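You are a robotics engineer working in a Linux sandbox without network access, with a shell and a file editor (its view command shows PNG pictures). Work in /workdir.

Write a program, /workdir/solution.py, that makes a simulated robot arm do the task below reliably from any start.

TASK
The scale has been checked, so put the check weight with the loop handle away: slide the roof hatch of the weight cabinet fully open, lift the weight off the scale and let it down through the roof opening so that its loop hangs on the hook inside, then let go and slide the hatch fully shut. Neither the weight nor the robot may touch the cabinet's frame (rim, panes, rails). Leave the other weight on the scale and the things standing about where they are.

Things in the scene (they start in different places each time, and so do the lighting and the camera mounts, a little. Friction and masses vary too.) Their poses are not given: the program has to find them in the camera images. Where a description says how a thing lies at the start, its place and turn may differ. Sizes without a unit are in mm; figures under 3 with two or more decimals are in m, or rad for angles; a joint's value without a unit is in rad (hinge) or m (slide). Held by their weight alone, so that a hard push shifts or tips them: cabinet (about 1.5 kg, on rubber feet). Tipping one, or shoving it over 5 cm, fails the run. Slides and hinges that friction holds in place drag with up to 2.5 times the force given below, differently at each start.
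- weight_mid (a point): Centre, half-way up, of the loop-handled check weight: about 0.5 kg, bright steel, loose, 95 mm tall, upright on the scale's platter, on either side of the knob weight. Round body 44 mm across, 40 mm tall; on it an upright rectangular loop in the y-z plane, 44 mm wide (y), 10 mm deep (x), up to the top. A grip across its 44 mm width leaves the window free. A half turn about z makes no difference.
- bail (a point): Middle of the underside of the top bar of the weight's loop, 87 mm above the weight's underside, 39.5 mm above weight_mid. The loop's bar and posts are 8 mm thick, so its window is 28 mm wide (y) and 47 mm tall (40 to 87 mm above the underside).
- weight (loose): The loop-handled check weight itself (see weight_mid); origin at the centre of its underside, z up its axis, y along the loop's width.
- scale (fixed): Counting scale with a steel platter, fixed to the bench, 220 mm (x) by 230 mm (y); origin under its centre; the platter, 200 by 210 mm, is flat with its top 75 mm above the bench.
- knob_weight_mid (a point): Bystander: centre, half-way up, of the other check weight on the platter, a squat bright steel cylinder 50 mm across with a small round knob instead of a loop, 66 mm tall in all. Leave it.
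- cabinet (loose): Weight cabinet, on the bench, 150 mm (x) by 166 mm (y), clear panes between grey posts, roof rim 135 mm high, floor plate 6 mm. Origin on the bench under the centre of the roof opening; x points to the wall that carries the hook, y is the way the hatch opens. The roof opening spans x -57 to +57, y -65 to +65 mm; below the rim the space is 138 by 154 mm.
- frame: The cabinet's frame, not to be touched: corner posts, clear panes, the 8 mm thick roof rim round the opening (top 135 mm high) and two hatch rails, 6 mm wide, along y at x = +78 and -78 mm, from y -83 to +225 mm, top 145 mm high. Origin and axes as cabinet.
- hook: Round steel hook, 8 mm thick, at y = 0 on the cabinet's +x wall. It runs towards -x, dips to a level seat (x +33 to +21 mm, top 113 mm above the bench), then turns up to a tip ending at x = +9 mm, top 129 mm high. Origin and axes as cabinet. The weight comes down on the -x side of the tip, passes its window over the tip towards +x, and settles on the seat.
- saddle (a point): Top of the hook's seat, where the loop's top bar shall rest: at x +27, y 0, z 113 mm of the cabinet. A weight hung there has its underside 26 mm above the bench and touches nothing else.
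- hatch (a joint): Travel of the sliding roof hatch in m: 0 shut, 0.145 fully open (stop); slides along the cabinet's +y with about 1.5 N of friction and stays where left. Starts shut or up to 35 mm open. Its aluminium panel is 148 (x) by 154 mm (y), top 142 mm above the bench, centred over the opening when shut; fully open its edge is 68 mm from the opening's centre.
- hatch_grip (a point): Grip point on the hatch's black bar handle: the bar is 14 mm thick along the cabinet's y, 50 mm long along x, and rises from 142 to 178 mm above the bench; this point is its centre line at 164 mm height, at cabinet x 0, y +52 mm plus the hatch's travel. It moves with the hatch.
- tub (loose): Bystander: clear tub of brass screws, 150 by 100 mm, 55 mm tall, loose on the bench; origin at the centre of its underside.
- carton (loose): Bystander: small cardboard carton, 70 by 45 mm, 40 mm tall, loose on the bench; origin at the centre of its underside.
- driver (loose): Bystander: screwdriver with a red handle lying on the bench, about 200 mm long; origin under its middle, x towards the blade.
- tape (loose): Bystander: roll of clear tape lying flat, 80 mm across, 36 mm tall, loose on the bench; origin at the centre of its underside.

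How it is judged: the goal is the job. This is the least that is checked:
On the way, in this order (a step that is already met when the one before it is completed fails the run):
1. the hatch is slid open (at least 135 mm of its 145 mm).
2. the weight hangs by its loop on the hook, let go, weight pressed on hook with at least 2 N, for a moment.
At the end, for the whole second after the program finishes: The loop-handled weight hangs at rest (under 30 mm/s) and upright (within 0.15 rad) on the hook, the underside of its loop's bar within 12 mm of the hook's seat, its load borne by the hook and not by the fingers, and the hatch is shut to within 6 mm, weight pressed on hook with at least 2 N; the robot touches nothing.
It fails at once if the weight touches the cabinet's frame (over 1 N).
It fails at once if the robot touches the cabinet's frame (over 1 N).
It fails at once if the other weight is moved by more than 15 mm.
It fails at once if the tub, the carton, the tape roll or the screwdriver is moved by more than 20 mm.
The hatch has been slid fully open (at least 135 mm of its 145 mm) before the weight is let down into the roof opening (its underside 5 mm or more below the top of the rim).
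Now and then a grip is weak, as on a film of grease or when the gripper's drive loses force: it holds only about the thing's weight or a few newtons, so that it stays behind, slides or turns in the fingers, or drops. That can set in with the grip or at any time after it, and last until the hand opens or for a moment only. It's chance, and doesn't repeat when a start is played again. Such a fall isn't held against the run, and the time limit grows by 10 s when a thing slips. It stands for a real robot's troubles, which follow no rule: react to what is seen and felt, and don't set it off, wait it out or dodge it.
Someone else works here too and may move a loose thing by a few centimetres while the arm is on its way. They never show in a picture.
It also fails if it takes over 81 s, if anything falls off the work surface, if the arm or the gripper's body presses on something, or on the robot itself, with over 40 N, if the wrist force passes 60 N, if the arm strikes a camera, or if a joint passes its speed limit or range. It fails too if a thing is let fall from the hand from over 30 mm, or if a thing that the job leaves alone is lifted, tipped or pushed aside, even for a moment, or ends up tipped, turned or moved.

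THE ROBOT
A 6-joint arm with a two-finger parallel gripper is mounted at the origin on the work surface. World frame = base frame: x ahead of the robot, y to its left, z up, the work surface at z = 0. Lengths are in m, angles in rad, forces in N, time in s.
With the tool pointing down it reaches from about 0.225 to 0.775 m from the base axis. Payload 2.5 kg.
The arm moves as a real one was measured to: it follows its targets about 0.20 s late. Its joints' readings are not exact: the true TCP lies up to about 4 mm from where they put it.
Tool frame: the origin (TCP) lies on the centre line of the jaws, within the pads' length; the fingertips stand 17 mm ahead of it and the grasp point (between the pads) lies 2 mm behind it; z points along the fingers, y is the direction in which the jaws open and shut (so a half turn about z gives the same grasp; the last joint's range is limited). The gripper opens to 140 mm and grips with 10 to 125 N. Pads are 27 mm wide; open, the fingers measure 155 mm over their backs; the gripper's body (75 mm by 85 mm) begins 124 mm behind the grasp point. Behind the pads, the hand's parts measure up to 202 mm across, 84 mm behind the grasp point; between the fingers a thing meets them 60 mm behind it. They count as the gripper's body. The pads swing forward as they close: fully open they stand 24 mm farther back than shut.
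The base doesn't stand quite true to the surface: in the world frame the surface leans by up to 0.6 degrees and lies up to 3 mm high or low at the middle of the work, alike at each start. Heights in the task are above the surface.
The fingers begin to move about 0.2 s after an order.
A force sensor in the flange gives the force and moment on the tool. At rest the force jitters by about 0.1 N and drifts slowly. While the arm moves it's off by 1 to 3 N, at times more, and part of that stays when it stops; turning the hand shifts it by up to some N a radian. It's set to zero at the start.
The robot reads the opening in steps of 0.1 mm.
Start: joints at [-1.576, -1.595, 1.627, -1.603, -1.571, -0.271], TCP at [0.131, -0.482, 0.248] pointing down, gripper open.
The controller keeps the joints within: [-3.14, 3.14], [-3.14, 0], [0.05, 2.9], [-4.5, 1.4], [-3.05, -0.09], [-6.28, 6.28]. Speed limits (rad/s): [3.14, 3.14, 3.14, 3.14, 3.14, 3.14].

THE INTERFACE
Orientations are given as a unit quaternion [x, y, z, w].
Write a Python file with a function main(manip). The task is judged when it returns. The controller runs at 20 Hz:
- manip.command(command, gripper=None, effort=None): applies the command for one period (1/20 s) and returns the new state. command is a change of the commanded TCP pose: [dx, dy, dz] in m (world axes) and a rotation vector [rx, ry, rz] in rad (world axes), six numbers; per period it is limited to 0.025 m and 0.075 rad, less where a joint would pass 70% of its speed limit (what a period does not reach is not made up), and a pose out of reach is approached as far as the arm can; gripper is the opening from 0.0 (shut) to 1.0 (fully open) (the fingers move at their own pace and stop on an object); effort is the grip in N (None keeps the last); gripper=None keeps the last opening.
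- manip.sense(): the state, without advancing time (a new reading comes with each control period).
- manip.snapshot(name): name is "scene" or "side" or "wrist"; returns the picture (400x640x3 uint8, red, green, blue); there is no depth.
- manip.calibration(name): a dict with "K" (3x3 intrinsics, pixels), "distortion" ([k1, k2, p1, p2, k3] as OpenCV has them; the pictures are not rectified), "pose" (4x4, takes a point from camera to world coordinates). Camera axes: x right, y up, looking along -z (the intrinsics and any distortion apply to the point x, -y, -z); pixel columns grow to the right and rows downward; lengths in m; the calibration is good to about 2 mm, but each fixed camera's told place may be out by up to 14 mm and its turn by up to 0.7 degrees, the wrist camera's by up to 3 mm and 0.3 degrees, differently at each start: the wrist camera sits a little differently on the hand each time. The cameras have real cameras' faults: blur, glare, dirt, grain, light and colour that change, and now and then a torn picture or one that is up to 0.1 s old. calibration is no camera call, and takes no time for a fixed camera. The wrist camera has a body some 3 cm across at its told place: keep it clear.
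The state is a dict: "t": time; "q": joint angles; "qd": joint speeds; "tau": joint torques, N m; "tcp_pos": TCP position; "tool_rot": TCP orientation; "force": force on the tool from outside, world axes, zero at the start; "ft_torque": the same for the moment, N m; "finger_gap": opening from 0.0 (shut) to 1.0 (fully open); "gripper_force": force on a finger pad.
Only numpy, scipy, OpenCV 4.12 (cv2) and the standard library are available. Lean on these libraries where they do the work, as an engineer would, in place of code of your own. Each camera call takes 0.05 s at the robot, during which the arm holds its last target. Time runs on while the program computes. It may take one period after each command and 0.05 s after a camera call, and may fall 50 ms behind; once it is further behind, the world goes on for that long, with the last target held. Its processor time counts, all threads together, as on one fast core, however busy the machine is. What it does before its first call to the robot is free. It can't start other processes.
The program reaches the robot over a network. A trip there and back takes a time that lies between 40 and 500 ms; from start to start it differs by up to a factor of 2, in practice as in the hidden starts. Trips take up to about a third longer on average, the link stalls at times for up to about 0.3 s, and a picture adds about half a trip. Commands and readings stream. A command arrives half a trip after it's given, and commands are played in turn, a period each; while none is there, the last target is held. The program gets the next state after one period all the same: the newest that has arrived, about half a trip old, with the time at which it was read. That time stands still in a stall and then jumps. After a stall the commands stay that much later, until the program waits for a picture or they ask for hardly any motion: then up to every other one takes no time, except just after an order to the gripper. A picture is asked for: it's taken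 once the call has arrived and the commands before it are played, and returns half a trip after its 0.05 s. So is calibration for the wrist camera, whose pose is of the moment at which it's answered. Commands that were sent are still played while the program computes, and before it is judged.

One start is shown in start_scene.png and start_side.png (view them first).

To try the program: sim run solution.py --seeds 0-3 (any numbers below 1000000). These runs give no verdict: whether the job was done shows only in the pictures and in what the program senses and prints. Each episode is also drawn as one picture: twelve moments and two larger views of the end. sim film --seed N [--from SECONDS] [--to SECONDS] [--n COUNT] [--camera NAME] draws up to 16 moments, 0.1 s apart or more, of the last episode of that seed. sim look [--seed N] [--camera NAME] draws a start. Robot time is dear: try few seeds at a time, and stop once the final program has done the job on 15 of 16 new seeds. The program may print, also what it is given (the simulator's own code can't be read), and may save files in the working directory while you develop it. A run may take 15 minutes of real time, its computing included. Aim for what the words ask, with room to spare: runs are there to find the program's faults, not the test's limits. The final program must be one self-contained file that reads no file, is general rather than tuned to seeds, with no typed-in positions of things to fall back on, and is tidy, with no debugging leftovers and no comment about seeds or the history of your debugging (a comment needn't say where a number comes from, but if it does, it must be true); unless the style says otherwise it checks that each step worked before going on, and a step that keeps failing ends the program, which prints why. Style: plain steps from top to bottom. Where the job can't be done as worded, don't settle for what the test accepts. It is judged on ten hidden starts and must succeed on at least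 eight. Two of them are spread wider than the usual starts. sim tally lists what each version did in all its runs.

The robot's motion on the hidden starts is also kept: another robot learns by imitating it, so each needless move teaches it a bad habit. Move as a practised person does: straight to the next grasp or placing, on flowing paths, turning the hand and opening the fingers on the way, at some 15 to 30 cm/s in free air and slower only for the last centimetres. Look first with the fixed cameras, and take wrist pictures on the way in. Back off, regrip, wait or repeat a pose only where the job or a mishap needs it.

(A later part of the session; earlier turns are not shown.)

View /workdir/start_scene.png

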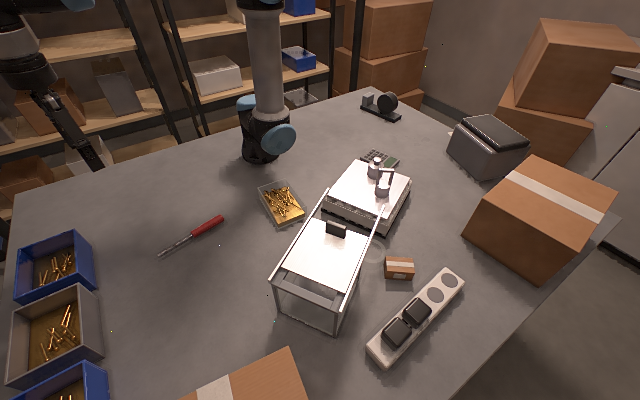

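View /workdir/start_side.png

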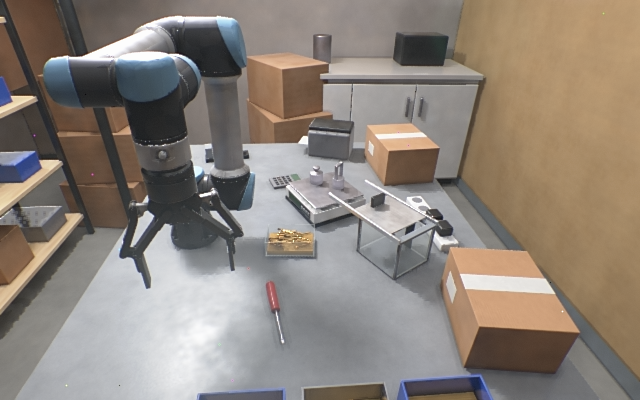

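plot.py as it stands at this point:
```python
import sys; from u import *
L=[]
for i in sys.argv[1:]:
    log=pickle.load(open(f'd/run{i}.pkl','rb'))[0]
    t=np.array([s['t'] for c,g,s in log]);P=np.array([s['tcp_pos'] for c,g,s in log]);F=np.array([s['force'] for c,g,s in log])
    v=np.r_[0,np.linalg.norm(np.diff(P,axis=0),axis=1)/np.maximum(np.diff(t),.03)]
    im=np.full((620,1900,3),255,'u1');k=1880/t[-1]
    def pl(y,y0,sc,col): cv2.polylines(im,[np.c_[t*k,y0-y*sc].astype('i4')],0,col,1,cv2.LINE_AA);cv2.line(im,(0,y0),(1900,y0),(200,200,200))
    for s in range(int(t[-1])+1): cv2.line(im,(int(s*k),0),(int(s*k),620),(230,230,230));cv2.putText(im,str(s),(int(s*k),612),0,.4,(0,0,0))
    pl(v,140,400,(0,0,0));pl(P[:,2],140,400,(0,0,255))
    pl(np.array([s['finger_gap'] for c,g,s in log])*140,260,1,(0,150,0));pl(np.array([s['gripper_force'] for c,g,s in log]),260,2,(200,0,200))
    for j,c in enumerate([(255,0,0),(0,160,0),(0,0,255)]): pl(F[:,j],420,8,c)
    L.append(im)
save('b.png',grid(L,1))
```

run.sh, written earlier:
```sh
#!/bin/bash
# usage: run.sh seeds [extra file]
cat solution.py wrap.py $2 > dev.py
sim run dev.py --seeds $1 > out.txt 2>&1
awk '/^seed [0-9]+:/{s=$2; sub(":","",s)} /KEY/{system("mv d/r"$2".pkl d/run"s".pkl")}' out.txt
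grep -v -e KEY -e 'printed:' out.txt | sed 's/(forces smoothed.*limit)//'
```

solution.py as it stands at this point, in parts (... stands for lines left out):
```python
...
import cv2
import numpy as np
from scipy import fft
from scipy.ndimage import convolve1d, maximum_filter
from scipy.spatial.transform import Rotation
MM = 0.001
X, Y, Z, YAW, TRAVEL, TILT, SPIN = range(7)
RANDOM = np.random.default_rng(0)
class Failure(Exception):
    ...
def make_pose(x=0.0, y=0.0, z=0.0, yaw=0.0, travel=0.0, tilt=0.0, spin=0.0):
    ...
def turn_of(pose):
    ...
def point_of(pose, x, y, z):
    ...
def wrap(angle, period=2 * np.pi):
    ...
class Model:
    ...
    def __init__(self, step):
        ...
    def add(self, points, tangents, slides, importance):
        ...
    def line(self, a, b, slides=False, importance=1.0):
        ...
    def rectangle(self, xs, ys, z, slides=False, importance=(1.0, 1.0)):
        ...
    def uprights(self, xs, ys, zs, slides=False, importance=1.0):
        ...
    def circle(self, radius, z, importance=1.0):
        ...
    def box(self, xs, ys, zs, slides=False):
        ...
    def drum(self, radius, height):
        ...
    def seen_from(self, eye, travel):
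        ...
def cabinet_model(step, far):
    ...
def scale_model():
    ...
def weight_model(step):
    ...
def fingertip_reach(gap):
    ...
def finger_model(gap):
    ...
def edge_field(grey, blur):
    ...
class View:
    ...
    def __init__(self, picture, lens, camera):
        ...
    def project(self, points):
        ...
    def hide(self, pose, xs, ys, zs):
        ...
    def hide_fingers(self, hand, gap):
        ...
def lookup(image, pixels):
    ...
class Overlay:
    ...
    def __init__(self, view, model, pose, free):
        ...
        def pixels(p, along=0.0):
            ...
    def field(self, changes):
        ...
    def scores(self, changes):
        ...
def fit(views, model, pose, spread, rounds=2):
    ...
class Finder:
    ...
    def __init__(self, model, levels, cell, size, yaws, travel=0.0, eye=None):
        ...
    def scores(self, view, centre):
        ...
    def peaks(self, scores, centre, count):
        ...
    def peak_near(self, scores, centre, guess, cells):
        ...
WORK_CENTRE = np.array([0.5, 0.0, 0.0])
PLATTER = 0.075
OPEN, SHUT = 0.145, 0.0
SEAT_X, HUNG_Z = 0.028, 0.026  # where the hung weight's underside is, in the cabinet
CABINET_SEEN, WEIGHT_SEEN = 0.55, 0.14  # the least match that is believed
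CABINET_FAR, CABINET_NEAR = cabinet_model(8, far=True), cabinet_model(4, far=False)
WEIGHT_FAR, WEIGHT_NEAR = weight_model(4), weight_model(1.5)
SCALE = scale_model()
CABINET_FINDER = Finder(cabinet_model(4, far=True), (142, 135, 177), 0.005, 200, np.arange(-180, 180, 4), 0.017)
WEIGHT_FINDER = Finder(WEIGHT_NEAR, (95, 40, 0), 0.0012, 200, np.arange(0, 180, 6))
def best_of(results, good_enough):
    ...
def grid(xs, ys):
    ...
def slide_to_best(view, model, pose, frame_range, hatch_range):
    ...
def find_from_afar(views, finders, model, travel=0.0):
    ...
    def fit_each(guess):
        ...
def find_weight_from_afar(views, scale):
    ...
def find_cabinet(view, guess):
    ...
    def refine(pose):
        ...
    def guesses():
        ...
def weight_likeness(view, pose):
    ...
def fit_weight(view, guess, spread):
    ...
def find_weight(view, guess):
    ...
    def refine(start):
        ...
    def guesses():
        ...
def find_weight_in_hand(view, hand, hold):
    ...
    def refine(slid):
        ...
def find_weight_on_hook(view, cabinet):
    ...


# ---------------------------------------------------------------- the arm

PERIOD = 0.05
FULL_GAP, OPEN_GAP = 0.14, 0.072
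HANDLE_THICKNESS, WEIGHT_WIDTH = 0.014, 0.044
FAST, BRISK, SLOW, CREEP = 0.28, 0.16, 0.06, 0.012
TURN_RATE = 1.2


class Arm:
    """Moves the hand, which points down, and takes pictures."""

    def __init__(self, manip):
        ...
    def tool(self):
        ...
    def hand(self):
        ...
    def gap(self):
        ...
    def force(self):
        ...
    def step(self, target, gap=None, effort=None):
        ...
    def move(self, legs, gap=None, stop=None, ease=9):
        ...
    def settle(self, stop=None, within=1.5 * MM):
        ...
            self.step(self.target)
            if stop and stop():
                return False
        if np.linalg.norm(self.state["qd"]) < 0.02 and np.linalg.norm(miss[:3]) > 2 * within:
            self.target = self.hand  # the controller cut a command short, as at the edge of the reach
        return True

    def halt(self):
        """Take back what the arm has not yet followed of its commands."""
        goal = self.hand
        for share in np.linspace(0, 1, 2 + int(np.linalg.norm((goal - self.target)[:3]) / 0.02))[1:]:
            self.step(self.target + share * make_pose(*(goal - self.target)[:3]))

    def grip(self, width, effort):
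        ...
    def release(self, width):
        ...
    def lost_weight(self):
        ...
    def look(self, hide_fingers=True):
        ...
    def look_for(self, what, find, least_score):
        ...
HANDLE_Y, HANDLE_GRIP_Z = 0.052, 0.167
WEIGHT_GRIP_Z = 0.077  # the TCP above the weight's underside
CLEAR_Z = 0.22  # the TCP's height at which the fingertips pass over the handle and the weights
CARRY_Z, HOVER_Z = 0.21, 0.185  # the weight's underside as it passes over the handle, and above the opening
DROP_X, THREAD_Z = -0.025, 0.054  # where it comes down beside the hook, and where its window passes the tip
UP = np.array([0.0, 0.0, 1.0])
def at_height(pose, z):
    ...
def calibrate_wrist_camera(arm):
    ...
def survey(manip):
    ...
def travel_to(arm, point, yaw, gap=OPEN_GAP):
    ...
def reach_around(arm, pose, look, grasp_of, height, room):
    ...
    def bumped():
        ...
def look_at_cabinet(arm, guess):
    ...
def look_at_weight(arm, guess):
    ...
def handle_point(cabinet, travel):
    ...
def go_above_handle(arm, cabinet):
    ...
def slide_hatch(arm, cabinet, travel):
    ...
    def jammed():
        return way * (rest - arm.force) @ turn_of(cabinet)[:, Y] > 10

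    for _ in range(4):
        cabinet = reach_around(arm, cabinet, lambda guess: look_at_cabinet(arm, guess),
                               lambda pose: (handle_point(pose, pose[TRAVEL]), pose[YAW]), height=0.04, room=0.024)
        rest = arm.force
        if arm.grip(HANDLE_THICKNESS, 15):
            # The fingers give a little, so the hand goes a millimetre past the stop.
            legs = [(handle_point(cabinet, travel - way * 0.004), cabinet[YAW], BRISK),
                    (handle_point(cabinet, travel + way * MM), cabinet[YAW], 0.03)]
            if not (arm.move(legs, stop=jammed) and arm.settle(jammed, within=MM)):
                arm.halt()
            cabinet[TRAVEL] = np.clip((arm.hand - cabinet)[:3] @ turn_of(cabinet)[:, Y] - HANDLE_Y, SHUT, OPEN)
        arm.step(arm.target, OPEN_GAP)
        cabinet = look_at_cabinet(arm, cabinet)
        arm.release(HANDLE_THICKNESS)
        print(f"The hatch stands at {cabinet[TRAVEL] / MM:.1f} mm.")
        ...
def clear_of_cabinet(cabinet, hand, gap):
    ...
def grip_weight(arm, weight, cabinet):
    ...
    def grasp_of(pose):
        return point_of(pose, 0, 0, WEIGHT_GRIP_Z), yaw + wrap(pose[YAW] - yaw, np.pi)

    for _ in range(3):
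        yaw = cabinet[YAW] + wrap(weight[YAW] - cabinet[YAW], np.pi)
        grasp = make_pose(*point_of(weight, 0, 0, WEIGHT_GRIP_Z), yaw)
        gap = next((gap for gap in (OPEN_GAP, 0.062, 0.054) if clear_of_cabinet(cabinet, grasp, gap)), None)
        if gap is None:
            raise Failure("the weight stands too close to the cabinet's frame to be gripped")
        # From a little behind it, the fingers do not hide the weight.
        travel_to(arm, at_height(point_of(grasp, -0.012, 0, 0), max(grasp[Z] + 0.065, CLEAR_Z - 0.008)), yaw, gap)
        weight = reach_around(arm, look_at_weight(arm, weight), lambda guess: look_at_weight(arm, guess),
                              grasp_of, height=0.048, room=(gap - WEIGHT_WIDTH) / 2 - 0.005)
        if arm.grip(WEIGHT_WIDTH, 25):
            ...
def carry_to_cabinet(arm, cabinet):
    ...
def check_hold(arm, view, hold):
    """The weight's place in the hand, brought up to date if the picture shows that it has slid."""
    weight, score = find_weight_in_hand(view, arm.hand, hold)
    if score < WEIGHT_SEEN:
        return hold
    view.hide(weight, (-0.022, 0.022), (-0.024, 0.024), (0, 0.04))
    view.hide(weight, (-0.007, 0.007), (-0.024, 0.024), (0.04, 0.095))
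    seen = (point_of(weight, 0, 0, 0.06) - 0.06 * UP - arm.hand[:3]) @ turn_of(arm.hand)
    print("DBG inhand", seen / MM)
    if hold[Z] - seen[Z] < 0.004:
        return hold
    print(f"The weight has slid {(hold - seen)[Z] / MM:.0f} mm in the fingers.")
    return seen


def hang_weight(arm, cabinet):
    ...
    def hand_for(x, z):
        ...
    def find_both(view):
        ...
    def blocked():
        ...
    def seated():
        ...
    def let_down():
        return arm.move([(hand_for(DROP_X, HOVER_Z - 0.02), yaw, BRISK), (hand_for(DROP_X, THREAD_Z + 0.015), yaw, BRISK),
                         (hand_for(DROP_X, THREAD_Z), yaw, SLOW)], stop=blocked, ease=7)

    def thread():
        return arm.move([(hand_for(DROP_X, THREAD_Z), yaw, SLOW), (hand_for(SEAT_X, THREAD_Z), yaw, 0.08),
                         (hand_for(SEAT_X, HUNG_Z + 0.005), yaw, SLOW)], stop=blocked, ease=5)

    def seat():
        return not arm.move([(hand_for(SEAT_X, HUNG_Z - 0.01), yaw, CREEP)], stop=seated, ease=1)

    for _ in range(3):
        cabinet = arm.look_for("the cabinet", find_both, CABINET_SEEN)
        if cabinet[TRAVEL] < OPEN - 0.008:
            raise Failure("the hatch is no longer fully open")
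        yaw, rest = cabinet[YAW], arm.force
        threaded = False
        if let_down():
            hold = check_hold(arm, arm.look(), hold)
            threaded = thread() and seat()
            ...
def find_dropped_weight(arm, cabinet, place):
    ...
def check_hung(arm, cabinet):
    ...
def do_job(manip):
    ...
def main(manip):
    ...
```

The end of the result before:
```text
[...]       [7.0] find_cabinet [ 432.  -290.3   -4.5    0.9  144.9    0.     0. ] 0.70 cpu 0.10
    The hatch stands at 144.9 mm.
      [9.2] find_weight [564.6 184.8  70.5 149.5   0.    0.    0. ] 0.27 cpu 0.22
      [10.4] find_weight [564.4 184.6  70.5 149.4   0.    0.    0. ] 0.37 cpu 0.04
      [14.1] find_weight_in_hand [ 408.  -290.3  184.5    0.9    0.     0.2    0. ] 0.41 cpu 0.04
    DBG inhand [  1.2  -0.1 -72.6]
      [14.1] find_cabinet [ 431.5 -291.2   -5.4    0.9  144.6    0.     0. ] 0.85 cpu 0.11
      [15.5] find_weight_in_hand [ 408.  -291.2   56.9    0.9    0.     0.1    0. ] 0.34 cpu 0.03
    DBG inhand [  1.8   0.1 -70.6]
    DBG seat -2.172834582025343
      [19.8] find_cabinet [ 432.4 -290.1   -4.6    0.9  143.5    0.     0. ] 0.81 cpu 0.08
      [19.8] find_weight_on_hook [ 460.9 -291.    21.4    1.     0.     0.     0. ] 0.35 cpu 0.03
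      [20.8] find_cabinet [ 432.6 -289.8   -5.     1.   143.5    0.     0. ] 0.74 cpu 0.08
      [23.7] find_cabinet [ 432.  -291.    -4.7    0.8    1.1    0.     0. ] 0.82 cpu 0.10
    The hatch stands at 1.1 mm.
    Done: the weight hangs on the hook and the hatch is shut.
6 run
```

```bash
cd /workdir; python3 plot.py 8 9 12
```

View /workdir/b.png

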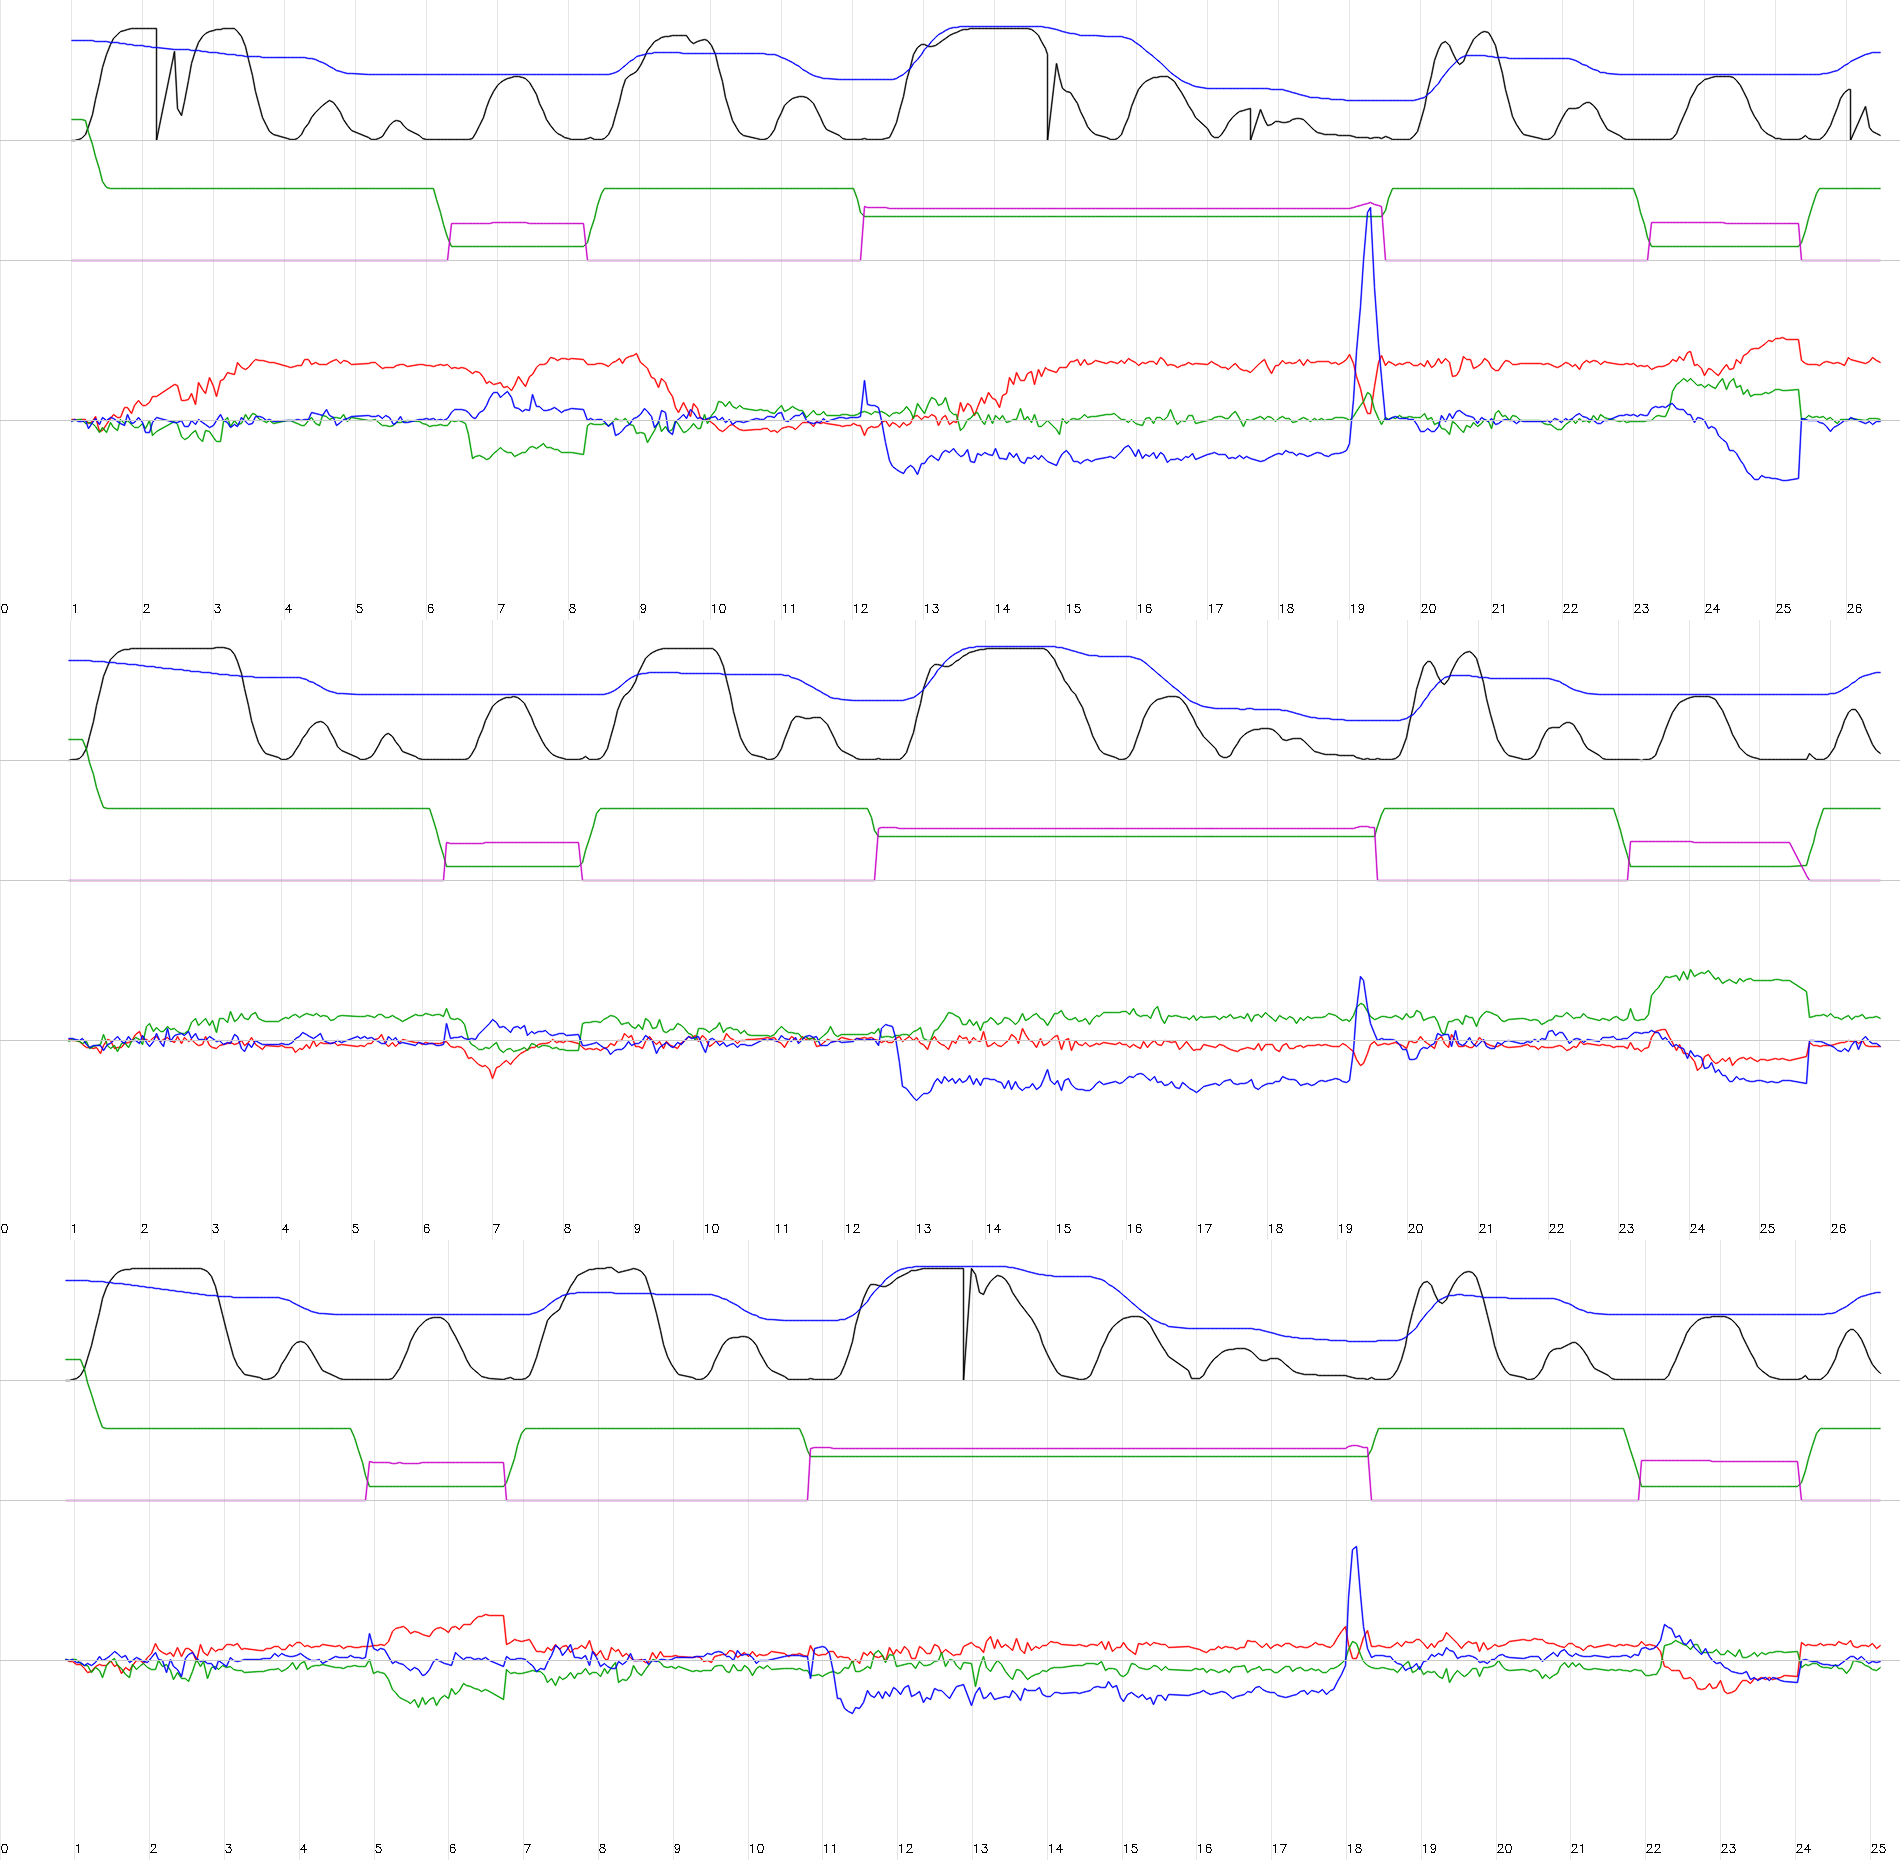

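```bash
cd /workdir; python3 - <<'E'
s=open('solution.py').read()
def rep(a,b):
    global s
    assert a in s,a
    s=s.replace(a,b)
rep("0.06, 0.012\n","0.06, 0.008\n")
rep('''    def halt(self):''','''    def creep_down(self, depth, stop):
        """Sink slowly, and only while fresh readings come in. Returns whether stop() came within that depth."""
        floor, last_time = self.target[Z] - depth, None
        while self.target[Z] > floor:
            fresh, last_time = self.state["t"] != last_time, self.state["t"]
            self.step(self.target - make_pose(z=CREEP * PERIOD * fresh))
            if stop():
                return True
        return False

    def halt(self):''')
rep('''    def seat():
        return not arm.move([(hand_for(SEAT_X, HUNG_Z - 0.01), yaw, CREEP)], stop=seated, ease=1)

''','')
rep("thread() and seat()","thread() and arm.creep_down(0.016, seated)")
rep("HUNG_Z + 0.005), yaw","HUNG_Z + 0.003), yaw")
rep("WEIGHT_WIDTH, 25)","WEIGHT_WIDTH, 20)");rep("HANDLE_THICKNESS, 15)","HANDLE_THICKNESS, 12)")
rep("hold[Z] - seen[Z] < 0.004","hold[Z] - seen[Z] < 0.005")
rep("travel + way * MM)","travel + way * 0.0015)");rep("goes a millimetre past the stop","goes just past the stop")
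open('solution.py','w').write(s)
E
cat > inj.py <<'E'
_PLAN={9000540:(5,8),9066065:(16,5),9169416:(36,5),9187567:(40,5),9154309:(88,5),9103162:(30,5),9036550:(50,5),8924478:(30,1)}
def _inject(s,c,g,e):
    if 'scene' not in s.cal: return c,g,e
    n,d=_PLAN.get(int(abs(s.cal['scene']['pose'][0,3])*1e7),(30,5))
    st=s.log[-1][2] if s.log else None
    if not hasattr(s,'k'):
        if st and st['gripper_force']>5 and abs(st['finger_gap']*.14-.044)<.004: s.k=0
        return c,g,e
    s.k+=1
    if s.k==n: print('INJECT',round(st['t'],1),st['tcp_pos']*1e3); g=(.048 if d>1 else .0445)/.14
    if s.k==n+d and g is None: g=0.
    return c,g,e
E
./run.sh 0-7 inj.py | cut -c1-150 | grep -v -e afar -e find_cabinet -e 'DBG f' -e 'hatch stands'
```

```text
seed 0: ran (32.75 s, 1.17 s of it while the program computed)
  peaks : {'wrist_N': 6.9, 'joint_speed': 0.24}
      [9.7] find_weight [510.8 265.8  71.2   0.3   0.    0.    0. ] 0.24 cpu 0.09
      [10.9] find_weight [510.7 265.3  71.2   0.2   0.    0.    0. ] 0.39 cpu 0.02
    INJECT 11.5 [510.9 265.8 148.3]
    The weight slipped out of the fingers.
      [13.8] find_weight [507.1 266.7  -0.8   1.7   0.    0.    0. ] 0.13 cpu 0.27
      [14.0] find_weight [510.8 266.9  22.2   1.7   0.    0.    0. ] 0.16 cpu 0.26
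      [14.0] find_weight [509.6 264.9  71.2   1.7   0.    0.    0. ] 0.23 cpu 0.10
      [14.1] find_weight [510.8 263.8 138.2 156.9   0.    0.    0. ] 0.13 cpu 0.24
      [15.2] find_weight [509.4 264.6  71.2   2.4   0.    0.    0. ] 0.29 cpu 0.02
      [16.4] find_weight [509.7 264.8  71.2   2.4   0.    0.    0. ] 0.39 cpu 0.02
      [20.3] find_weight_in_hand [ 555.6 -297.7  185.7   13.5    0.     0.5    0. ] 0.31 cpu 0.03
    DBG inhand [  1.6  -0.4 -72. ]
      [21.8] find_weight_in_hand [ 554.9 -299.3   58.4   13.5    0.     0.2    0. ] 0.30 cpu 0.02
    DBG inhand [  2.   -0.2 -70.3]
    DBG seat -2.5952317320046823
      [26.2] find_weight_on_hook [ 605.9 -285.4   21.7   12.7    0.     0.     0. ] 0.27 cpu 0.02
    Done: the weight hangs on the hook and the hatch is shut.
seed 1: ran (18.89 s, 1.74 s of it while the program computed)
  peaks : {'wrist_N': 6.74, 'joint_speed': 0.32}
      [9.6] find_weight [582.3 157.2  73.  136.2   0.    0.    0. ] 0.32 cpu 0.12
      [10.8] find_weight [582.7 157.2  73.  136.2   0.    0.    0. ] 0.38 cpu 0.02
    INJECT 12.0 [582.8 155.4 213.6]
    The weight slipped out of the fingers.
      [14.2] find_weight [683.8  18.9   1.   73.1   0.    0.    0. ] 0.11 cpu 0.25
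      [14.3] find_weight [683.   17.4  24.   72.6   0.    0.    0. ] 0.14 cpu 0.25
      [14.4] find_weight [643.   30.   73.  100.5   0.    0.    0. ] 0.09 cpu 0.24
      [14.5] find_weight [656.8   6.5 140.   72.7   0.    0.    0. ] 0.14 cpu 0.24
      [15.7] find_weight [630.   37.2   1.  101.2   0.    0.    0. ] 0.12 cpu 0.25
      [15.8] find_weight [656.   42.1  24.  101.7   0.    0.    0. ] 0.13 cpu 0.26
      [15.9] find_weight [540.9  21.1  73.  108.    0.    0.    0. ] 0.10 cpu 0.34
      [16.0] find_weight [587.1  70.  140.  107.8   0.    0.    0. ] 0.10 cpu 0.37
      [17.3] find_weight [627.7  75.9   1.  107.9   0.    0.    0. ] 0.13 cpu 0.29
      [17.4] find_weight [610.3  63.2  24.  107.8   0.    0.    0. ] 0.13 cpu 0.29
      [17.5] find_weight [566.   26.8  73.  102.7   0.    0.    0. ] 0.14 cpu 0.31
      [17.6] find_weight [593.4  38.7 140.  107.7   0.    0.    0. ] 0.12 cpu 0.29
    Stopped: the weight fell and is not to be seen standing upright.
seed 2: ran (21.17 s, 2.01 s of it while the program computed)
  peaks : {'wrist_N': 6.85, 'joint_speed': 0.21}; upsets: ['cabinet was moved 19 mm at 4.0 s']
      [10.5] find_weight [486.1 300.   71.4 155.4   0.    0.    0. ] 0.30 cpu 0.06
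      [11.8] find_weight [486.4 300.7  71.4 155.1   0.    0.    0. ] 0.28 cpu 0.04
    INJECT 14.0 [472.   71.4 283.1]
    The weight slipped out of the fingers.
      [16.3] find_weight [ 455.6 -148.6   -0.6  160.5    0.     0.     0. ] 0.10 cpu 0.26
      [16.4] find_weight [ 458.  -149.1   22.4  160.6    0.     0.     0. ] 0.09 cpu 0.27
      [16.5] find_weight [444.2 -63.6  71.4  69.2   0.    0.    0. ] 0.10 cpu 0.25
      [16.6] find_weight [ 527.4 -171.5  138.4   70.4    0.     0.     0. ] 0.15 cpu 0.24
      [17.8] find_weight [ 394.4 -111.3   -0.6   98.     0.     0.     0. ] 0.12 cpu 0.36
      [17.9] find_weight [422.8 -77.7  22.4  91.2   0.    0.    0. ] 0.10 cpu 0.27
      [18.1] find_weight [ 411.  -133.9   71.4   70.     0.     0.     0. ] 0.11 cpu 0.27
      [18.2] find_weight [432.9 -78.4 138.4  69.1   0.    0.    0. ] 0.15 cpu 0.28
      [19.5] find_weight [ 449.2 -146.    -0.6  159.1    0.     0.     0. ] 0.14 cpu 0.30
      [19.6] find_weight [ 444.8 -177.1   22.4  160.5    0.     0.     0. ] 0.13 cpu 0.29
      [19.7] find_weight [ 482.3 -112.    71.4  159.     0.     0.     0. ] 0.11 cpu 0.26
      [19.8] find_weight [ 538.4 -175.6  138.4   70.4    0.     0.     0. ] 0.15 cpu 0.29
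    Stopped: the weight fell and is not to be seen standing upright.
seed 3: ran (18.57 s, 1.59 s of it while the program computed)
  peaks : {'wrist_N': 6.98, 'joint_speed': 0.21}; upsets: ['cabinet was moved 25 mm at 2.8 s']
      [9.5] find_weight [506.4 217.1  71.2  49.3   0.    0.    0. ] 0.32 cpu 0.09
      [10.8] find_weight [506.9 216.   71.2  49.    0.    0.    0. ] 0.41 cpu 0.02
    INJECT 13.2 [555.5 -60.  282.5]
    The weight slipped out of the fingers.
      [15.3] find_weight [660.7 -99.1  -0.8  13.6   0.    0.    0. ] 0.12 cpu 0.24
      [15.4] find_weight [ 650.  -103.    22.2   13.5    0.     0.     0. ] 0.10 cpu 0.25
      [15.5] find_weight [ 646.3 -115.9   71.2   13.4    0.     0.     0. ] 0.12 cpu 0.25
      [15.6] find_weight [ 617.6 -108.2  138.2  104.     0.     0.     0. ] 0.09 cpu 0.23
      [16.9] find_weight [ 549.2 -203.    -0.8   14.2    0.     0.     0. ] 0.13 cpu 0.40
      [17.0] find_weight [ 561.8 -175.6   22.2  106.7    0.     0.     0. ] 0.16 cpu 0.27
      [17.1] find_weight [ 557.3 -204.1   71.2   13.5    0.     0.     0. ] 0.13 cpu 0.26
      [17.2] find_weight [ 559.4 -185.2  138.2   13.5    0.     0.     0. ] 0.11 cpu 0.26
    Stopped: the weight stands too close to the cabinet's frame to be gripped.
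seed 4: ran (35.91 s, 1.3 s of it while the program computed)
  peaks : {'wrist_N': 7.85, 'joint_speed': 0.34}
      [9.2] find_weight [401.9 181.5  70.8 173.2   0.    0.    0. ] 0.24 cpu 0.08
      [10.4] find_weight [402.  181.6  70.8 173.2   0.    0.    0. ] 0.26 cpu 0.02
    The weight slipped out of the fingers.
      [13.0] find_weight [399.7 183.8  -1.2  -7.5   0.    0.    0. ] 0.13 cpu 0.26
      [13.1] find_weight [402.9 180.9  21.8 172.8   0.    0.    0. ] 0.11 cpu 0.25
      [13.1] find_weight [401.8 181.   70.8  -7.1   0.    0.    0. ] 0.25 cpu 0.02
      [13.2] find_weight [464.3 228.7 137.8  96.3   0.    0.    0. ] 0.13 cpu 0.24
      [14.1] find_weight [402.4 181.   70.8  -7.1   0.    0.    0. ] 0.26 cpu 0.02
      [15.2] find_weight [401.9 181.5  70.8  -7.1   0.    0.    0. ] 0.26 cpu 0.04
    INJECT 15.8 [402.5 181.1 147.9]
    The weight slipped out of the fingers.
      [17.9] find_weight [397.  182.4  -1.2 173.9   0.    0.    0. ] 0.13 cpu 0.40
      [18.0] find_weight [400.8 181.8  21.8  -6.3   0.    0.    0. ] 0.12 cpu 0.46
      [18.0] find_weight [399.8 181.4  70.8  -6.2   0.    0.    0. ] 0.23 cpu 0.03
      [18.1] find_weight [464.3 229.3 137.8  96.    0.    0.    0. ] 0.14 cpu 0.44
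      [19.1] find_weight [401.3 180.7  70.8  -7.    0.    0.    0. ] 0.27 cpu 0.04
      [20.3] find_weight [401.1 181.2  70.8  -6.2   0.    0.    0. ] 0.24 cpu 0.04
      [23.8] find_weight_in_hand [ 535.6 -255.3  184.4   22.9    0.     0.4    0. ] 0.46 cpu 0.02
    DBG inhand [  1.    0.  -72.9]
      [25.2] find_weight_in_hand [ 534.6 -256.7   58.2   22.9    0.     0.6    0. ] 0.45 cpu 0.04
    DBG inhand [  1.7  -0.1 -70.5]
    DBG seat -1.8256580231205548
      [29.6] find_weight_on_hook [ 583.8 -235.8   21.8   22.3    0.     0.     0. ] 0.26 cpu 0.04
    Done: the weight hangs on the hook and the hatch is shut.
seed 5: ran (22.56 s, 0.92 s of it while the program computed)
  peaks : {'wrist_N': 6.2, 'joint_speed': 0.47}
      [9.5] find_weight [525.4 168.7  73.2 105.6   0.    0.    0. ] 0.23 cpu 0.08
      [10.7] find_weight [525.7 168.3  73.2 105.6   0.    0.    0. ] 0.37 cpu 0.02
    INJECT 12.6 [568.   27.9 284.4]
    The weight slipped out of the fingers.
      [14.7] find_weight [ 668.8 -144.7    1.2  168.2    0.     0.     0. ] 0.18 cpu 0.26
      [14.7] find_weight [ 668.1 -143.8   24.2  169.     0.     0.     0. ] 0.28 cpu 0.07
      [14.8] find_weight [597.2 -43.   73.2 167.4   0.    0.    0. ] 0.08 cpu 0.25
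      [15.0] find_weight [633.3 -89.  140.2  78.6   0.    0.    0. ] 0.09 cpu 0.24
    Done: the weight hangs on the hook and the hatch is shut.
seed 6: ran (34.33 s, 1.28 s of it while the program computed)
  peaks : {'wrist_N': 6.92, 'joint_speed': 0.19}
      [9.8] find_weight [564.3 199.5  72.3  23.5   0.    0.    0. ] 0.17 cpu 0.26
      [11.1] find_weight [564.4 199.7  72.3  23.5   0.    0.    0. ] 0.23 cpu 0.02
    INJECT 14.0 [ 560.7 -197.6  272.2]
      [14.6] find_weight_in_hand [ 559.6 -232.1  185.4  -12.7    0.     2.     0. ] 0.11 cpu 0.20
    The weight slipped out of the fingers.
      [16.1] find_weight [ 556.3 -235.5    0.2  -11.4    0.     0.     0. ] 0.24 cpu 0.02
      [16.2] find_weight [ 559.6 -238.1   23.2  171.     0.     0.     0. ] 0.13 cpu 0.26
      [16.3] find_weight [ 647.1 -251.1   72.2  167.3    0.     0.     0. ] 0.10 cpu 0.27
      [16.4] find_weight [ 582.  -284.4  139.2   77.6    0.     0.     0. ] 0.10 cpu 0.25
      [17.5] find_weight [ 557.  -235.7    0.2  -11.4    0.     0.     0. ] 0.22 cpu 0.02
      [19.0] find_weight [ 557.1 -235.     0.2  -11.4    0.     0.     0. ] 0.26 cpu 0.02
      [21.7] find_weight_in_hand [ 558.3 -233.6  180.5  -12.7    0.    -0.4    0. ] 0.41 cpu 0.03
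    DBG inhand [ -0.6   0.8 -78. ]
      [23.2] find_weight_in_hand [ 558.6 -233.5   55.7  -12.6    0.     0.5    0. ] 0.37 cpu 0.03
    DBG inhand [  0.7   0.5 -73.8]
    DBG seat -2.5858925948374494
      [27.8] find_weight_on_hook [ 611.5 -246.5   22.6  -12.6    0.     0.     0. ] 0.29 cpu 0.02
    Done: the weight hangs on the hook and the hatch is shut.
seed 7: ran (27.01 s, 0.76 s of it while the program computed)
  peaks : {'wrist_N': 22.36, 'joint_speed': 0.21}
      [9.8] find_weight [568.2 351.1  70.7  85.9   0.    0.    0. ] 0.26 cpu 0.06
      [11.0] find_weight [569.1 351.6  70.7  85.8   0.    0.    0. ] 0.30 cpu 0.04
    INJECT 13.2 [566.8 175.5 282.3]
      [15.6] find_weight_in_hand [ 560.9 -353.8  178.9    9.9    0.    -0.6    0. ] 0.28 cpu 0.03
    DBG inhand [  1.    0.  -78.3]
      [17.1] find_weight_in_hand [ 559.3 -355.6   46.4    9.9    0.    -0.1    0. ] 0.30 cpu 0.04
    DBG inhand [  1.3   0.2 -81.3]
    DBG seat 7.393636761421518
      [20.7] find_weight_on_hook [ 612.2 -347.3   20.9   10.5    0.     0.     0. ] 0.20 cpu 0.07
    Done: the weight hangs on the hook and the hatch is shut.
seed 0 drawn, picture: /workdir/pics/film_42_0.png
seed 1 drawn, picture: /workdir/pics/film_42_1.png
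seed 2 drawn, picture: /workdir/pics/film_42_2.png
seed 3 drawn, picture: /workdir/pics/film_42_3.png
seed 4 drawn, picture: /workdir/pics/film_42_4.png
seed 5 drawn, picture: /workdir/pics/film_42_5.png
seed 6 drawn, picture: /workdir/pics/film_42_6.png
seed 7 drawn, picture: /workdir/pics/film_42_7.png
8 run
```

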